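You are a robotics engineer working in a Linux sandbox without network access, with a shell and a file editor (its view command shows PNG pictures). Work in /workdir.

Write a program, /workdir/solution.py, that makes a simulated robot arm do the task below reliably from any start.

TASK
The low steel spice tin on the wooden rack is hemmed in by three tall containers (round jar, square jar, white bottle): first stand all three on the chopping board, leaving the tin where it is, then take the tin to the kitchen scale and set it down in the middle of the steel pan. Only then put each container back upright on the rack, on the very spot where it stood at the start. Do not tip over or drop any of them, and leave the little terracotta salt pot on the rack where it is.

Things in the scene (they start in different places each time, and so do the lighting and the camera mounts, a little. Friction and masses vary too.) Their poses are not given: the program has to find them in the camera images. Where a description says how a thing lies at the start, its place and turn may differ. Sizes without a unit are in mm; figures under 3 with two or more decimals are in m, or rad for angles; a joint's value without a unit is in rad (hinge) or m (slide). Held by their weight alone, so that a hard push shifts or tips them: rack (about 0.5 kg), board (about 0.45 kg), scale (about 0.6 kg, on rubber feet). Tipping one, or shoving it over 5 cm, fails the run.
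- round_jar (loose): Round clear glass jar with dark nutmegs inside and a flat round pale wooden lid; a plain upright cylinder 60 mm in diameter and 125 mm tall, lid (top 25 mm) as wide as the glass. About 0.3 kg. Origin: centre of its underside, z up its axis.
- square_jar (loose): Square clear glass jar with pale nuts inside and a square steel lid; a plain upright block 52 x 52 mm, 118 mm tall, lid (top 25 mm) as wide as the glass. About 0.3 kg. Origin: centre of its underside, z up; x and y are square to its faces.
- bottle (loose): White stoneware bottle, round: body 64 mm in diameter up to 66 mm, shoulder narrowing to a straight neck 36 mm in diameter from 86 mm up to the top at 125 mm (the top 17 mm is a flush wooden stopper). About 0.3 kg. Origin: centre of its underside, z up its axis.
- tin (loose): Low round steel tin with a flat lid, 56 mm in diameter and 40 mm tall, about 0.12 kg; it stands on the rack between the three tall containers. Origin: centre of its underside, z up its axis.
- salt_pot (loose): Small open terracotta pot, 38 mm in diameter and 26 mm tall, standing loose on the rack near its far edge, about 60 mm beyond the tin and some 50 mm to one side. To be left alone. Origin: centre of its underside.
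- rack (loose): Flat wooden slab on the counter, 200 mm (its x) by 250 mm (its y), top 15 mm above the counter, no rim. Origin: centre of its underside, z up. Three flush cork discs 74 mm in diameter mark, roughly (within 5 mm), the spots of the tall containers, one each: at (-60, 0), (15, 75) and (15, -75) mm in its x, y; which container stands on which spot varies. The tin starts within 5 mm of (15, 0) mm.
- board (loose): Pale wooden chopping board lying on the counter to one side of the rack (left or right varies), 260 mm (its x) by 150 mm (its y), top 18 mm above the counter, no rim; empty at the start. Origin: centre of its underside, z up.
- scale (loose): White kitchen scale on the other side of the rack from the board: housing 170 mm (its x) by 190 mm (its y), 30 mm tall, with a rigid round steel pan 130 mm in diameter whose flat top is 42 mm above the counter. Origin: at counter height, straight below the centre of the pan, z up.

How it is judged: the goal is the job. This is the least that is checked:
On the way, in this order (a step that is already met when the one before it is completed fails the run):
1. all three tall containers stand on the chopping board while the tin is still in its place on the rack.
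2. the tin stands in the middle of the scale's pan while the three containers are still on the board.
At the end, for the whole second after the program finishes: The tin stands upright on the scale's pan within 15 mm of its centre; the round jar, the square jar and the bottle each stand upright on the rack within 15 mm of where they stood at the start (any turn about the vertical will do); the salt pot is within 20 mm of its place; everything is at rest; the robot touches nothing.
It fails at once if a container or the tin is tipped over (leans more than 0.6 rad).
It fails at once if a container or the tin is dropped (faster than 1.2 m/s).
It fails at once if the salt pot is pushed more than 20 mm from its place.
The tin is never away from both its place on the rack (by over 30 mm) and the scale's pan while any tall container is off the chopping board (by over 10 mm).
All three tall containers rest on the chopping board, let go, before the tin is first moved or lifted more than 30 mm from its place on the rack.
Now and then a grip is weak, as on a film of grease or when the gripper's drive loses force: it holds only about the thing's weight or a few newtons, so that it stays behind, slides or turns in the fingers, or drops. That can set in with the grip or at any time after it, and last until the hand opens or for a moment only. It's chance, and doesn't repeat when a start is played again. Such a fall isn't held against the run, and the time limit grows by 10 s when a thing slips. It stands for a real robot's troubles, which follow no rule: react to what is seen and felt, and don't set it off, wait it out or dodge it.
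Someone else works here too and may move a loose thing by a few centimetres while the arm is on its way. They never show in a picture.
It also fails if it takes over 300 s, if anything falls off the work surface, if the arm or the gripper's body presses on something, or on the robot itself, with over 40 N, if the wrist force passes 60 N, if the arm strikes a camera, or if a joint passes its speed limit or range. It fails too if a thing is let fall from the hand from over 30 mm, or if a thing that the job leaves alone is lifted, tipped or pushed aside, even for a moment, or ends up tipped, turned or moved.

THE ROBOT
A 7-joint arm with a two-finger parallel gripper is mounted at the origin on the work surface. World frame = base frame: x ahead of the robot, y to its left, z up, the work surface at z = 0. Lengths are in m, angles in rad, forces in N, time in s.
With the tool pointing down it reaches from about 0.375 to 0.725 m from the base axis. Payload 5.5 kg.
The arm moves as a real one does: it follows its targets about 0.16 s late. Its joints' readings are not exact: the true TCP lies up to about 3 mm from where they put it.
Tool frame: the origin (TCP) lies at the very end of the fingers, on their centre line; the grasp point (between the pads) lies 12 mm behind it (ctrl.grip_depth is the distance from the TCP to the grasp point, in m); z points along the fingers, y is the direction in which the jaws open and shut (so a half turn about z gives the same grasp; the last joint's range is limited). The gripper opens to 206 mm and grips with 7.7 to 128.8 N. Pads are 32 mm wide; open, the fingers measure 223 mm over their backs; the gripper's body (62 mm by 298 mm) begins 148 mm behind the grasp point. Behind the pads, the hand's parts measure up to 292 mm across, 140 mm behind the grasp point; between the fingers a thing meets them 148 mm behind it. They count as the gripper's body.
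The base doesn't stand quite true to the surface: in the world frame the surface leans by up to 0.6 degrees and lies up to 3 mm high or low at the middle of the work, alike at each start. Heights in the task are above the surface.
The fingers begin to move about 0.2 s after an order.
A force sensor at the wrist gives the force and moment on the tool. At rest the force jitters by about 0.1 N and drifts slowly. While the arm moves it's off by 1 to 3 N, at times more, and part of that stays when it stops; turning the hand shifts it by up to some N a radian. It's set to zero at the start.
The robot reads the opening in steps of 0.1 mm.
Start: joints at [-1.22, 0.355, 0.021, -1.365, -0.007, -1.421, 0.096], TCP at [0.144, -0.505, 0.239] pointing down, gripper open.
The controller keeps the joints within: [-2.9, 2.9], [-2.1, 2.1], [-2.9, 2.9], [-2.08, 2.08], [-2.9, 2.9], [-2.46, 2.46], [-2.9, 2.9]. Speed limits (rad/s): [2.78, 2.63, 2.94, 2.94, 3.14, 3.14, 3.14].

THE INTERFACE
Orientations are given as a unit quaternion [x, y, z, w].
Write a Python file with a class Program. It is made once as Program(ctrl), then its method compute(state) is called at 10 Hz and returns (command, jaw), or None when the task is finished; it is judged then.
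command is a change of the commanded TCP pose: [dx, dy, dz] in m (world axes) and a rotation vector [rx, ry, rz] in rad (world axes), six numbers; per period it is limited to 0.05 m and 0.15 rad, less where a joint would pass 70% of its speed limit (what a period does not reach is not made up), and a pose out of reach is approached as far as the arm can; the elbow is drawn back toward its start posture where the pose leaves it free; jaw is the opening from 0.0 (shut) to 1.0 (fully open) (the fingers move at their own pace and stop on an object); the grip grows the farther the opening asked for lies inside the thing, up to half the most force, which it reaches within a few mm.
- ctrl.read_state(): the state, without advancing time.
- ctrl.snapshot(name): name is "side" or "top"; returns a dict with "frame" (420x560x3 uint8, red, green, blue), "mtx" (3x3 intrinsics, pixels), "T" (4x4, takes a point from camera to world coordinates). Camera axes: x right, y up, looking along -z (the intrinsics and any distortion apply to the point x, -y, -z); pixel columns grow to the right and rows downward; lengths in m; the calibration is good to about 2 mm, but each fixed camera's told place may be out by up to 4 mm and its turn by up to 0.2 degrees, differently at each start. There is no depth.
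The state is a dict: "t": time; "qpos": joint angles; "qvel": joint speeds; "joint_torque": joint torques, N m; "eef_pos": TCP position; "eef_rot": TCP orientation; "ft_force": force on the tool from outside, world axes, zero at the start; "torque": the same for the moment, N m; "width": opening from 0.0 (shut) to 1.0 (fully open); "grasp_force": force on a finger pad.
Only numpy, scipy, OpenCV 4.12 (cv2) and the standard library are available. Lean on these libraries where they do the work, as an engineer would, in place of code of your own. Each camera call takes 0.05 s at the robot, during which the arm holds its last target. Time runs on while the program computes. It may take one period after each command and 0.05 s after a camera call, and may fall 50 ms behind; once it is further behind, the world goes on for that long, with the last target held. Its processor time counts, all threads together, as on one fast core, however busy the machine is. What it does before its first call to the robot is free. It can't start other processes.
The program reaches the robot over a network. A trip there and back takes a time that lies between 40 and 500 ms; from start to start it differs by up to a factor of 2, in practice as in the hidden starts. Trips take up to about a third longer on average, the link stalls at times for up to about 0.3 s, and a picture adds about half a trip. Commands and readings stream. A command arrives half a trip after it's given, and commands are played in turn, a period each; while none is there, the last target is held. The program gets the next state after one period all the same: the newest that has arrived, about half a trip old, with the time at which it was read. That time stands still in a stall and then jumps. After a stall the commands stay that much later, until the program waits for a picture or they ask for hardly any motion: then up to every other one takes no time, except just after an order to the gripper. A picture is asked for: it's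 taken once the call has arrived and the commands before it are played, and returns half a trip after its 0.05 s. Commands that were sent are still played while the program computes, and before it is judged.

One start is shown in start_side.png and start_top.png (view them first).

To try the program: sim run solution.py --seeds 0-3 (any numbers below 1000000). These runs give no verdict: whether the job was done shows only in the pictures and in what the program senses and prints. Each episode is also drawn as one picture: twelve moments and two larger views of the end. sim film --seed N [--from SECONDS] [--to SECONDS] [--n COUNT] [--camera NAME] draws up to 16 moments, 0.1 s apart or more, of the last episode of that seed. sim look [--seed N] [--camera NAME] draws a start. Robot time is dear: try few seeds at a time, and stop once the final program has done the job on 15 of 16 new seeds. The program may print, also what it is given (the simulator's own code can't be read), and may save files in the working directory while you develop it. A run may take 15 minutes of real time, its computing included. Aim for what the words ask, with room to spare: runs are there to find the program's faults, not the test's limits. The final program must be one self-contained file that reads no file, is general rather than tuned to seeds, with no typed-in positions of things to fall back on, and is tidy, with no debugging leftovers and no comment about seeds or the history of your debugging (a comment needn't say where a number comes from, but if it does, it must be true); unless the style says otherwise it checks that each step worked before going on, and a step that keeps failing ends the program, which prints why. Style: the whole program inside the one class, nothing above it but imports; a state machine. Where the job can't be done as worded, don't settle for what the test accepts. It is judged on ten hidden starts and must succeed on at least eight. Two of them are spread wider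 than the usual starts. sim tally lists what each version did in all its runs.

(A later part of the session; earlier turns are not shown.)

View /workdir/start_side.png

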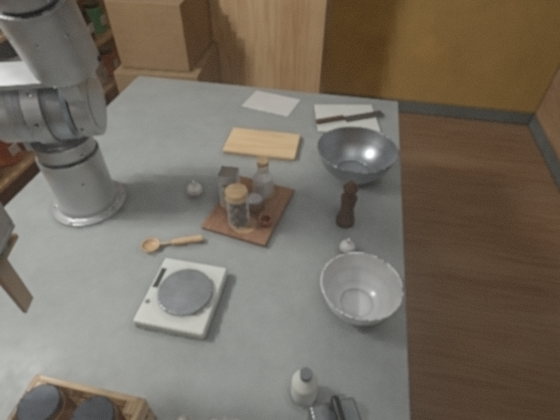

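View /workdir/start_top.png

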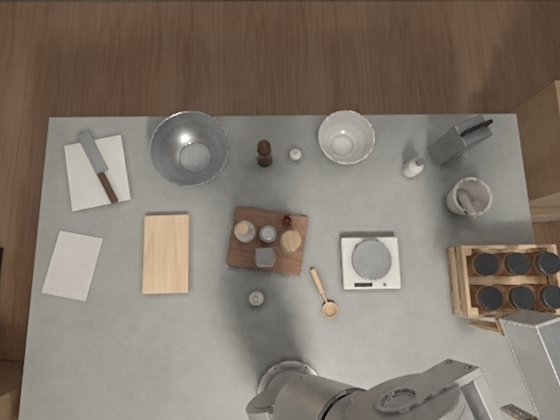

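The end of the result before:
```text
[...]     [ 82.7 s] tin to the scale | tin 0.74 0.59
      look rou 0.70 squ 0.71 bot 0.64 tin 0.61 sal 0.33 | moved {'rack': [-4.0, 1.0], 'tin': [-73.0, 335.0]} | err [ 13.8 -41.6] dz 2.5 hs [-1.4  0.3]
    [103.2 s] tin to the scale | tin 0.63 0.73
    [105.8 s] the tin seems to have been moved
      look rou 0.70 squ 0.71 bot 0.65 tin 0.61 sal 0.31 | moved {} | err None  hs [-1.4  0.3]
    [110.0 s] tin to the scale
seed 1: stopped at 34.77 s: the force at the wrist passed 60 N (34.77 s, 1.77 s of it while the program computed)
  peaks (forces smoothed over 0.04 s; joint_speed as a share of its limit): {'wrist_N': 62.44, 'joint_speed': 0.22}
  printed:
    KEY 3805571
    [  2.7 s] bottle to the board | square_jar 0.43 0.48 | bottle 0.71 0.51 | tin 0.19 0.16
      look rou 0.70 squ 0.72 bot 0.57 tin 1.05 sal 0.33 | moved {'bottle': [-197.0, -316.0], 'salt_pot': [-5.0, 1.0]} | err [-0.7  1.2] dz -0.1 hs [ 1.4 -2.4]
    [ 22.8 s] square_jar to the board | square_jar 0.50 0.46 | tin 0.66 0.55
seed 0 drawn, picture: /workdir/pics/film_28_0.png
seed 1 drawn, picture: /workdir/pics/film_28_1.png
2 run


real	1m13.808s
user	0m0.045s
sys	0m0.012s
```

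```bash
cd /workdir; cat > rl.py <<'E'
from viz import *
import sys
np.set_printoptions(precision=1,suppress=True,linewidth=200)
def rd(s):
    f=open(f'data/run{s}.pkl','rb');o=[]
    while 1:
        try:o.append(pickle.load(f))
        except Exception: return o
if __name__=='__main__':
    s,a,b,k=map(float,sys.argv[1:5])
    for i,e in enumerate(rd(int(s))):
        if e[0]=='st' and a<=e[1]['t']<=b and i%k==0:
            _,st,c,j,t=e; print(t,'%.2f'%st['t'],c[:3]*1000,'%.2f'%c[3],st['eef_pos']*1000,st['ft_force'],'%.1f %.1f %.1f'%(j*1000,st['width']*206,st['grasp_force']))
E
python3 rl.py 0 74.5 78 2; python3 rl.py 0 87 100 2; python3 rl.py 1 15 19 2; python3 rl.py 1 27 35 2; sim film --seed 0 --from 88 --to 113.7 --n 12; sim film --seed 1 --from 28 --to 34.7 --n 12
```

View /workdir/pics/film_28_0.png

View /workdir/pics/film_28_1.png

```text
grip 74.72 [512.5 -40.1  30. ] -0.70 [512.6 -40.6  30.8] [-0.6  0.3  0.3] 60.0 104.0 0.0
grip 74.90 [512.5 -40.1  30. ] -0.70 [512.1 -40.5  30.2] [-0.7  0.4  0. ] 54.0 104.0 0.0
grip 75.12 [512.5 -40.1  30. ] -0.70 [511.8 -40.6  30. ] [-0.7  0.4 -0.2] 51.0 104.0 0.0
grip 75.28 [512.5 -40.1  30. ] -0.70 [511.5 -40.5  29.9] [-0.7  0.4 -0.2] 51.0 80.2 0.0
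grip 75.49 [512.5 -40.1  30. ] -0.70 [511.2 -40.6  29.8] [-0.8  0.3 -0.1] 51.0 64.6 0.0
grip 75.70 [512.5 -40.1  30. ] -0.70 [512.4 -40.6  30.2] [-0.6 -0.1  0.1] 51.0 58.2 0.0
lift 75.93 [512.5 -40.1  31.7] -0.70 [512.6 -40.5  30.3] [-0.7  0.3  0.1] 51.0 54.8 64.4
lift 76.12 [512.5 -40.1  43.8] -0.70 [512.8 -40.5  30.4] [-0.7  0.4 -0.3] 51.0 55.6 9.5
lift 76.33 [512.5 -40.1  62.3] -0.70 [512.8 -40.5  30.4] [-0.8  0.3 -0.7] 51.0 55.6 9.4
lift 76.49 [512.5 -40.1  78.6] -0.70 [512.9 -40.5  30.4] [-0.8  0.2 -0.6] 51.0 55.6 9.4
lift 76.66 [512.5 -40.1  85. ] -0.70 [513.1 -40.5  30.5] [-1.   0.5 -0.6] 51.0 55.6 9.4
lift 76.86 [512.5 -40.1  85. ] -0.70 [511.4 -40.5  32.4] [-1.5 -0.3 -1.6] 51.0 55.7 9.4
lift 77.11 [512.5 -40.1  85. ] -0.70 [512.4 -39.9  53.1] [-0.4  0.8 -0.5] 51.0 55.5 9.4
release 77.28 [512.5 -40.1  85. ] -0.70 [513.5 -39.2  69.5] [-1.5  0.4  1.7] 76.0 51.2 0.0
release 77.42 [512.5 -40.1  85. ] -0.70 [513.4 -39.9  79.5] [-0.6 -0.6  1.3] 76.0 51.1 0.0
release 77.62 [512.5 -40.1  85. ] -0.70 [512.7 -40.5  84.9] [-0.8  0.3  0.1] 76.0 51.0 0.0
release 77.86 [512.5 -40.1  85. ] -0.70 [511.9 -40.7  85. ] [-0.7  0.2 -0.1] 76.0 51.0 0.0
grip 87.10 [512.9 -38.6  30. ] -0.70 [512.  -38.9  30.6] [-0.8  0.2 -0.1] 72.0 104.0 0.0
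grip 87.36 [512.9 -38.6  30. ] -0.70 [512.9 -38.5  30.1] [-0.7  0.4 -0.2] 66.0 104.0 0.0
grip 87.55 [512.9 -38.6  30. ] -0.70 [513.  -38.1  29.9] [-0.6 -0.1 -0.1] 60.0 104.0 0.0
grip 87.76 [512.9 -38.6  30. ] -0.70 [512.4 -38.1  29.5] [-0.7  0.1 -0.1] 54.0 104.0 0.0
grip 87.80 [512.9 -38.6  30. ] -0.70 [512.4 -38.3  29.5] [-0.6 -0.2 -0.3] 51.0 104.0 0.0
grip 88.05 [512.9 -38.6  30. ] -0.70 [512.4 -38.8  29.4] [-0.5 -0.   0. ] 51.0 104.0 0.0
grip 88.34 [512.9 -38.6  30. ] -0.70 [512.6 -39.   29.8] [-0.6  0.3 -0.1] 51.0 67.0 0.0
grip 88.53 [512.9 -38.6  30. ] -0.70 [513.  -39.   30.4] [-0.7  0.3 -0. ] 51.0 60.9 0.0
grip 88.76 [512.9 -38.6  30. ] -0.70 [512.9 -39.   30.4] [-0.5  0.1 -0.4] 51.0 55.0 39.3
lift 88.88 [512.9 -38.6  36.4] -0.70 [512.9 -39.   30.4] [-0.5  0.1 -0.5] 51.0 54.8 64.4
lift 89.16 [512.9 -38.6  52.7] -0.70 [512.9 -39.   30.4] [-0.6  0.2 -0.9] 51.0 54.8 64.4
lift 89.24 [512.9 -38.6  71.3] -0.70 [512.8 -39.   30.4] [-0.6  0.2 -0.9] 51.0 54.8 64.4
lift 89.40 [512.9 -38.6  83.3] -0.70 [513.1 -39.   30.4] [-0.6  0.5 -0.7] 51.0 54.8 64.4
lift 89.71 [512.9 -38.6  85. ] -0.70 [513.9 -39.1  32. ] [ 1.2  0.5 -2.1] 51.0 54.8 64.4
lift 89.93 [512.9 -38.6  85. ] -0.70 [511.2 -39.1  45.6] [-0.8  0.7 -1.6] 51.0 54.8 64.4
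lift 90.08 [512.9 -38.6  85. ] -0.70 [513.8 -39.   60.6] [-0.6  0.9 -1.4] 51.0 54.8 64.4
lift 90.27 [512.9 -38.6  85. ] -0.70 [513.9 -39.   74. ] [-0.4 -0.4 -2.5] 51.0 54.8 64.4
carry 90.53 [514.3 -35.3  85. ] -0.70 [513.5 -39.   84.5] [-1.  -0.2 -1.5] 51.0 54.8 64.4
carry 90.76 [517.9 -25.2  85. ] -0.70 [512.9 -39.   85.1] [-0.9  0.3 -1.8] 51.0 54.8 64.4
carry 90.96 [522.1  -8.1  85. ] -0.70 [513.  -39.   85.1] [-1.   0.2 -2. ] 51.0 54.8 64.4
carry 91.04 [526.6  15.1  85. ] -0.70 [513.2 -38.9  85.4] [-0.7  0.1 -2. ] 51.0 54.8 64.4
carry 91.36 [530.7  44.   85. ] -0.70 [513.2 -38.3  85.6] [-0.9  0.4 -1.7] 51.0 54.8 64.4
carry 91.57 [533.3  77.3  85. ] -0.70 [517.6 -31.1  87.6] [-0.5 -0.7 -1.7] 51.0 54.8 64.4
carry 91.77 [533.3 114.   85. ] -0.70 [522.1 -13.4  87.1] [-0.6 -1.2 -0.4] 51.0 54.8 64.4
carry 91.97 [538.2 152.4  85. ] -0.70 [525.1   9.   85.5] [-1.6  0.5 -1.8] 51.0 54.8 64.4
carry 92.10 [541.3 191.6  85. ] -0.70 [528.5  26.7  85.5] [-1.1 -0.5 -0.7] 51.0 54.8 64.4
carry 92.35 [534.7 229.3  85. ] -0.70 [533.3  65.7  85.5] [-1.5 -0.6 -0. ] 51.0 54.8 64.4
carry 92.41 [512.6 258.5  85. ] -0.70 [533.6  75.7  85.4] [-1.4  0.5 -2.8] 51.0 54.8 64.4
carry 92.75 [488.9 282.2  85. ] -0.70 [535.7 133.9  85.5] [ 0.7  0.3 -1.5] 51.0 54.8 64.4
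carry 92.96 [468.3 302.8  85. ] -0.70 [540.8 164.7  85.5] [-1.4  1.1 -1.3] 51.0 54.8 64.4
carry 93.12 [450.9 318.9  85. ] -0.70 [541.2 184.4  85.3] [-0.5 -1.2 -1.9] 51.0 54.8 64.4
carry 93.26 [437.5 330.2  85. ] -0.70 [539.7 210.4  85.3] [ 1.5  1.2 -0.1] 51.0 54.8 64.4
carry 93.53 [428.9 336.7  85. ] -0.70 [514.9 255.4  83.3] [-0.3 -1.1 -1.2] 51.0 54.8 64.4
carry 93.75 [425.6 338.3  85. ] -0.70 [488.3 282.5  82.9] [ 0.3  1.8 -0.5] 51.0 54.8 64.4
carry 93.94 [425.6 338.3  85. ] -0.70 [469.7 301.2  85. ] [-1.1  0.2 -2.8] 51.0 54.8 64.4
carry 94.14 [425.6 338.3  85. ] -0.70 [452.4 317.5  85.5] [-1.1  0.7 -0.8] 51.0 54.8 64.4
carry 94.29 [425.6 338.3  85. ] -0.70 [441.6 326.5  85.4] [-0.   0.6 -1.1] 51.0 54.8 64.4
carry 94.49 [425.6 338.3  85. ] -0.70 [431.6 334.4  85.4] [-0.7  1.2 -1. ] 51.0 54.8 64.4
set_down 94.71 [425.6 338.3  85. ] -0.70 [426.5 337.4  85.4] [-0.5  0.4 -1.9] 55.1 54.8 64.4
set_down 94.89 [425.6 338.3  83.8] -0.70 [426.1 337.5  85.5] [-0.5  0.5 -1.4] 55.1 54.8 64.4
set_down 95.08 [425.6 338.3  75.7] -0.70 [425.8 337.5  85.6] [-0.7  0.4 -1.8] 55.1 54.8 64.4
set_down 95.31 [425.6 338.3  65.5] -0.70 [425.4 337.5  85.7] [-0.7  0.  -1.7] 55.1 54.8 64.4
set_down 95.54 [425.6 338.3  61. ] -0.70 [425.2 337.4  85.7] [-0.7  0.2 -1.5] 55.1 54.8 64.4
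set_down 95.76 [425.6 338.3  60.4] -0.70 [425.3 337.6  86. ] [-0.6  0.1 -1.6] 55.1 55.4 15.2
set_down 95.92 [425.6 338.3  59.8] -0.70 [426.1 338.2  85.6] [-1.4  0.  -0.8] 55.1 55.4 15.1
set_down 96.12 [425.6 338.3  59.2] -0.70 [428.5 340.6  79.6] [-0.2  1.2 -0.7] 55.1 55.4 15.1
set_down 96.29 [425.6 338.3  58.6] -0.70 [426.  338.2  69. ] [ 0.3  0.1 -2.2] 55.1 55.4 15.1
set_down 96.55 [425.6 338.3  58. ] -0.70 [425.7 337.9  61.7] [-1.   0.4 -1.6] 55.1 55.4 15.0
set_down 96.76 [425.6 338.3  57.4] -0.70 [426.1 338.2  61.2] [-1.1  0.4 -1.3] 55.1 55.4 15.1
set_down 96.92 [425.6 338.3  56.8] -0.70 [425.8 338.   60.5] [-0.8  0.3 -1.7] 55.1 55.4 15.0
set_down 97.11 [425.6 338.3  56.2] -0.70 [425.7 338.   59.8] [-0.5  0.1 -1.2] 55.1 55.4 15.0
set_down 97.35 [425.6 338.3  59.5] -0.70 [425.8 337.9  59.4] [-2.3 -0.1 10.5] 55.1 55.4 14.9
release 97.50 [425.6 338.3  59.5] -0.70 [425.8 338.   59.3] [-4.1 -0.4 18.6] 104.0 55.4 14.9
release 97.70 [425.6 338.3  59.5] -0.70 [425.9 338.   59.1] [-5.2 -1.1 25.4] 104.0 55.4 14.7
release 97.97 [425.6 338.3  59.5] -0.70 [426.3 338.   58.6] [-5.3 -2.1 28.1] 104.0 55.4 13.9
release 98.07 [425.6 338.3  59.5] -0.70 [426.4 338.   58.3] [-5.1 -1.9 27.9] 104.0 55.4 13.5
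release 98.22 [425.6 338.3  59.5] -0.70 [426.4 338.   58.3] [-3.1 -1.  21.8] 104.0 55.4 13.4
look 98.47 [425.6 338.3  63. ] -0.70 [426.1 338.   58.2] [-1.3 -0.6 -0.9] 104.0 65.8 0.0
look 98.70 [425.6 338.3  88.4] -0.70 [425.3 337.8  58.2] [-0.6  0.3  0.2] 104.0 103.0 0.0
look 98.90 [425.6 338.3 127.3] -0.70 [424.8 336.8  58.4] [-0.6  0.4  0.1] 104.0 104.0 0.0
look 99.15 [425.6 338.3 161.5] -0.70 [425.5 337.7  59.2] [-0.2  0.3  0.3] 104.0 104.0 0.0
look 99.33 [425.6 338.3 175. ] -0.70 [424.4 336.7  61.5] [-0.9 -0.8 -1.8] 104.0 104.0 0.0
look 99.40 [421.4 326.9 176.5] -0.67 [423.9 336.3  66.6] [ 0.  -0.4 -1.2] 104.0 104.0 0.0
look 99.75 [409.2 294.2 180.9] -0.61 [424.8 338.8 125.9] [ 0.1 -0.7  0.2] 104.0 104.0 0.0
look 99.92 [390.8 244.6 187.5] -0.50 [425.3 341.1 149.5] [-0.3  0.4 -0.2] 104.0 104.0 0.0
set_down 15.17 [ 358.4 -316.9  140.7] -1.08 [ 359.7 -317.7  156.8] [-0.  -0.1 -3.3] 35.4 35.7 15.0
set_down 15.36 [ 358.4 -316.9  129.3] -1.08 [ 358.6 -317.2  156.6] [ 0.5 -0.2 -3.4] 35.4 35.7 13.2
set_down 15.47 [ 358.4 -316.9  119.4] -1.08 [ 357.  -316.   155.6] [-0.1 -0.  -3. ] 35.4 35.7 13.2
set_down 15.75 [ 358.4 -316.9  113.7] -1.08 [ 358.9 -317.4  148.5] [ 0.   1.1 -3.6] 35.4 35.7 13.2
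set_down 15.97 [ 358.4 -316.9  112.7] -1.08 [ 358.2 -317.4  134.7] [-0.  -0.3 -2.9] 35.4 35.7 13.2
set_down 16.15 [ 358.4 -316.9  112.1] -1.08 [ 357.7 -317.7  124.3] [-0.1  0.2 -3.7] 35.4 35.7 13.2
set_down 16.36 [ 358.4 -316.9  111.5] -1.08 [ 357.8 -317.9  116.5] [-0.   0.3 -3.8] 35.4 35.7 13.2
set_down 16.54 [ 358.4 -316.9  110.9] -1.08 [ 358.  -317.9  113.9] [-0.1  0.2 -3.6] 35.4 35.7 13.2
set_down 16.68 [ 358.4 -316.9  110.3] -1.08 [ 358.5 -317.9  113.4] [ 0.1  0.3 -3. ] 35.4 35.7 13.2
set_down 16.92 [ 358.4 -316.9  109.7] -1.08 [ 358.6 -317.5  112.6] [ 0.2  0.2 -3.2] 35.4 35.7 13.2
set_down 17.09 [ 358.4 -316.9  109.1] -1.08 [ 358.6 -317.3  111.8] [-0.   0.2 -3.4] 35.4 35.7 13.2
set_down 17.29 [ 358.4 -316.9  108.5] -1.08 [ 358.7 -317.   111.1] [ 0.1  0.3 -3.3] 35.4 35.7 13.2
set_down 17.52 [ 358.4 -316.9  107.9] -1.08 [ 358.9 -316.8  110.5] [ 0.3  0.4 -3.4] 35.4 35.7 13.2
set_down 17.76 [ 358.4 -316.9  107.3] -1.08 [ 359.  -316.6  109.7] [ 0.1  0.6 -3.4] 35.4 35.7 13.2
set_down 17.93 [ 358.4 -316.9  106.7] -1.08 [ 359.  -316.5  109. ] [ 0.1  1.9 -0.2] 35.4 35.7 13.2
set_down 18.15 [ 358.4 -316.9  108.9] -1.08 [ 359.  -316.9  108.9] [-0.9  4.8 14.8] 35.4 35.7 13.3
release 18.34 [ 358.4 -316.9  108.9] -1.08 [ 359.1 -317.1  108.8] [-2.2  7.4 28.4] 84.0 35.7 13.4
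release 18.57 [ 358.4 -316.9  108.9] -1.08 [ 359.1 -317.2  108.4] [-2.3  6.5 28.2] 84.0 35.7 13.5
release 18.73 [ 358.4 -316.9  108.9] -1.08 [ 359.1 -317.3  108.4] [-2.4  6.7 28.7] 84.0 35.7 13.5
release 18.93 [ 358.4 -316.9  108.9] -1.08 [ 359.1 -317.3  108.3] [-1.3  1.3 -0.1] 84.0 38.7 0.0
grip 27.11 [467.1  52.2  97. ] 0.39 [466.8  51.7 101.2] [ 0.   0.3 -0.1] 100.0 100.0 0.0
grip 27.31 [467.1  52.2  97. ] 0.39 [467.1  51.8  97.9] [ 0.2  0.7 -0.2] 65.0 100.0 0.0
grip 27.51 [467.1  52.2  97. ] 0.39 [466.5  51.7  97.4] [0.3 0.7 0.1] 59.0 100.0 0.0
grip 27.71 [467.1  52.2  97. ] 0.39 [465.4  51.5  96.7] [0.3 0.9 0.2] 53.0 100.0 0.0
grip 27.91 [467.1  52.2  97. ] 0.39 [466.   51.6  96.8] [ 0.1  0.8 -0.2] 47.0 87.8 0.0
grip 28.11 [467.1  52.2  97. ] 0.39 [467.2  51.8  97.3] [0.5 1.  0.2] 47.0 63.0 0.0
grip 28.25 [467.1  52.2  97. ] 0.39 [467.3  51.9  97.3] [ 0.4  0.9 -0. ] 47.0 58.1 0.0
lift 28.52 [467.1  52.2  98.5] 0.39 [467.5  51.8  97.4] [0.3 0.1 0.1] 47.0 51.9 64.4
lift 28.71 [467.1  52.2 109.8] 0.39 [467.6  51.9  97.4] [-0.1  0.1  0.7] 47.0 51.9 64.4
lift 28.82 [467.1  52.2 126.9] 0.39 [467.7  51.9  97.4] [-0.1  0.2  0.8] 47.0 51.9 64.4
lift 29.10 [467.1  52.2 142. ] 0.39 [468.1  52.2  97.7] [ 1.1  1.2 -3.8] 47.0 51.9 64.4
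lift 29.28 [467.1  52.2 148. ] 0.39 [465.9  51.6 101.3] [-0.5  0.8 -4.6] 47.0 51.9 64.4
lift 29.51 [467.1  52.2 148. ] 0.39 [467.1  52.1 119.8] [ 0.   1.2 -4.3] 47.0 51.9 64.4
lift 29.69 [467.1  52.2 148. ] 0.39 [468.   52.7 136.2] [ 0.5  1.2 -3.4] 47.0 51.9 64.4
carry 29.87 [466.7  51.4 148. ] 0.39 [467.8  52.8 145.5] [ 0.8  1.3 -1.8] 47.0 51.9 64.4
carry 30.11 [465.3  43.9 148. ] 0.39 [466.7  52.4 147.9] [-0.2  0.8 -3.1] 47.0 51.9 64.4
carry 30.30 [463.9  29.  148. ] 0.39 [466.8  52.2 148.3] [ 0.2  1.2 -3.1] 47.0 51.9 64.4
carry 30.52 [463.2   7.2 148. ] 0.39 [467.1  51.6 148.6] [ 0.2  1.2 -3.4] 47.0 51.9 64.4
carry 30.70 [463.2 -20.5 148. ] 0.39 [467.1  49.  149. ] [-0.2  2.  -3.6] 47.0 51.9 64.4
carry 30.89 [463.2 -51.  148. ] 0.34 [465.6  36.5 149.7] [-0.   0.9 -1.9] 47.0 51.9 64.4
carry 31.11 [463.2 -84.5 148. ] 0.28 [462.   14.7 148.6] [ 0.2  1.3 -4.3] 47.0 51.9 64.4
carry 31.29 [ 463.2 -120.   148. ] 0.21 [461.9  -8.4 149. ] [ 0.7  2.3 -2.9] 47.0 51.9 64.4
carry 31.43 [ 463.2 -156.3  148. ] 0.15 [461.1 -27.5 149.4] [-1.1  0.6 -1.2] 47.0 51.9 64.4
carry 31.72 [ 463.2 -191.9  148. ] 0.08 [465.7 -73.7 148.7] [-0.2  0.6 -2.7] 47.0 51.9 64.4
carry 31.92 [ 463.2 -225.4  148. ] 0.02 [ 465.2 -108.7  148.4] [ 0.8  0.8 -3.4] 47.0 51.9 64.4
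carry 32.11 [ 463.2 -255.8  148. ] -0.03 [ 465.2 -143.5  148.5] [ 0.1  1.1 -4.4] 47.0 51.9 64.4
carry 32.31 [ 463.2 -283.5  148. ] -0.03 [ 465.  -179.6  148.4] [-0.1  0.9 -3.2] 47.0 51.9 64.4
carry 32.52 [ 459.9 -304.7  148. ] -0.03 [ 464.9 -215.7  148.4] [ 1.4  0.3 -3.6] 47.0 51.9 64.4
carry 32.68 [ 451.3 -316.8  148. ] -0.03 [ 464.2 -243.2  148.6] [ 0.1  0.5 -3.1] 47.0 51.9 64.4
carry 32.90 [ 444.2 -319.1  148. ] -0.03 [ 462.4 -276.5  148.9] [ 0.6  0.8 -2.1] 47.0 51.9 64.4
carry 33.08 [ 443.2 -319.2  148. ] -0.03 [ 463.  -294.5  148.4] [-0.1 -0.4 -3. ] 47.0 51.9 64.4
carry 33.32 [ 443.2 -319.2  148. ] -0.03 [ 454.6 -313.7  148.1] [-0.  -0.4 -2.8] 47.0 51.9 64.4
carry 33.51 [ 443.2 -319.2  148. ] -0.03 [ 446.4 -318.5  146.9] [-0.4  0.1 -3.1] 47.0 51.9 64.4
set_down 33.71 [ 443.2 -319.2  148. ] -0.03 [ 442.1 -317.9  147.8] [ 0.4  1.6 -3.2] 52.2 51.9 64.4
set_down 33.90 [ 443.2 -319.2  147.3] -0.03 [ 443.7 -319.1  148.6] [ 0.3  0.7 -3.2] 52.2 51.9 64.4
set_down 34.08 [ 443.2 -319.2  141.6] -0.03 [ 443.2 -319.3  148.3] [ 0.2  0.7 -3.6] 52.2 51.9 64.4
set_down 34.30 [ 443.2 -319.2  131.7] -0.03 [ 443.3 -319.6  148.4] [ 0.1  1.  -1.6] 52.2 52.2 0.6
set_down 34.52 [ 443.2 -319.2  120.3] -0.03 [ 443.6 -319.9  148.3] [0.6 0.6 0.6] 52.2 52.2 0.0
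picture: /workdir/pics/part_0_0.png
picture: /workdir/pics/part_1_1.png
```

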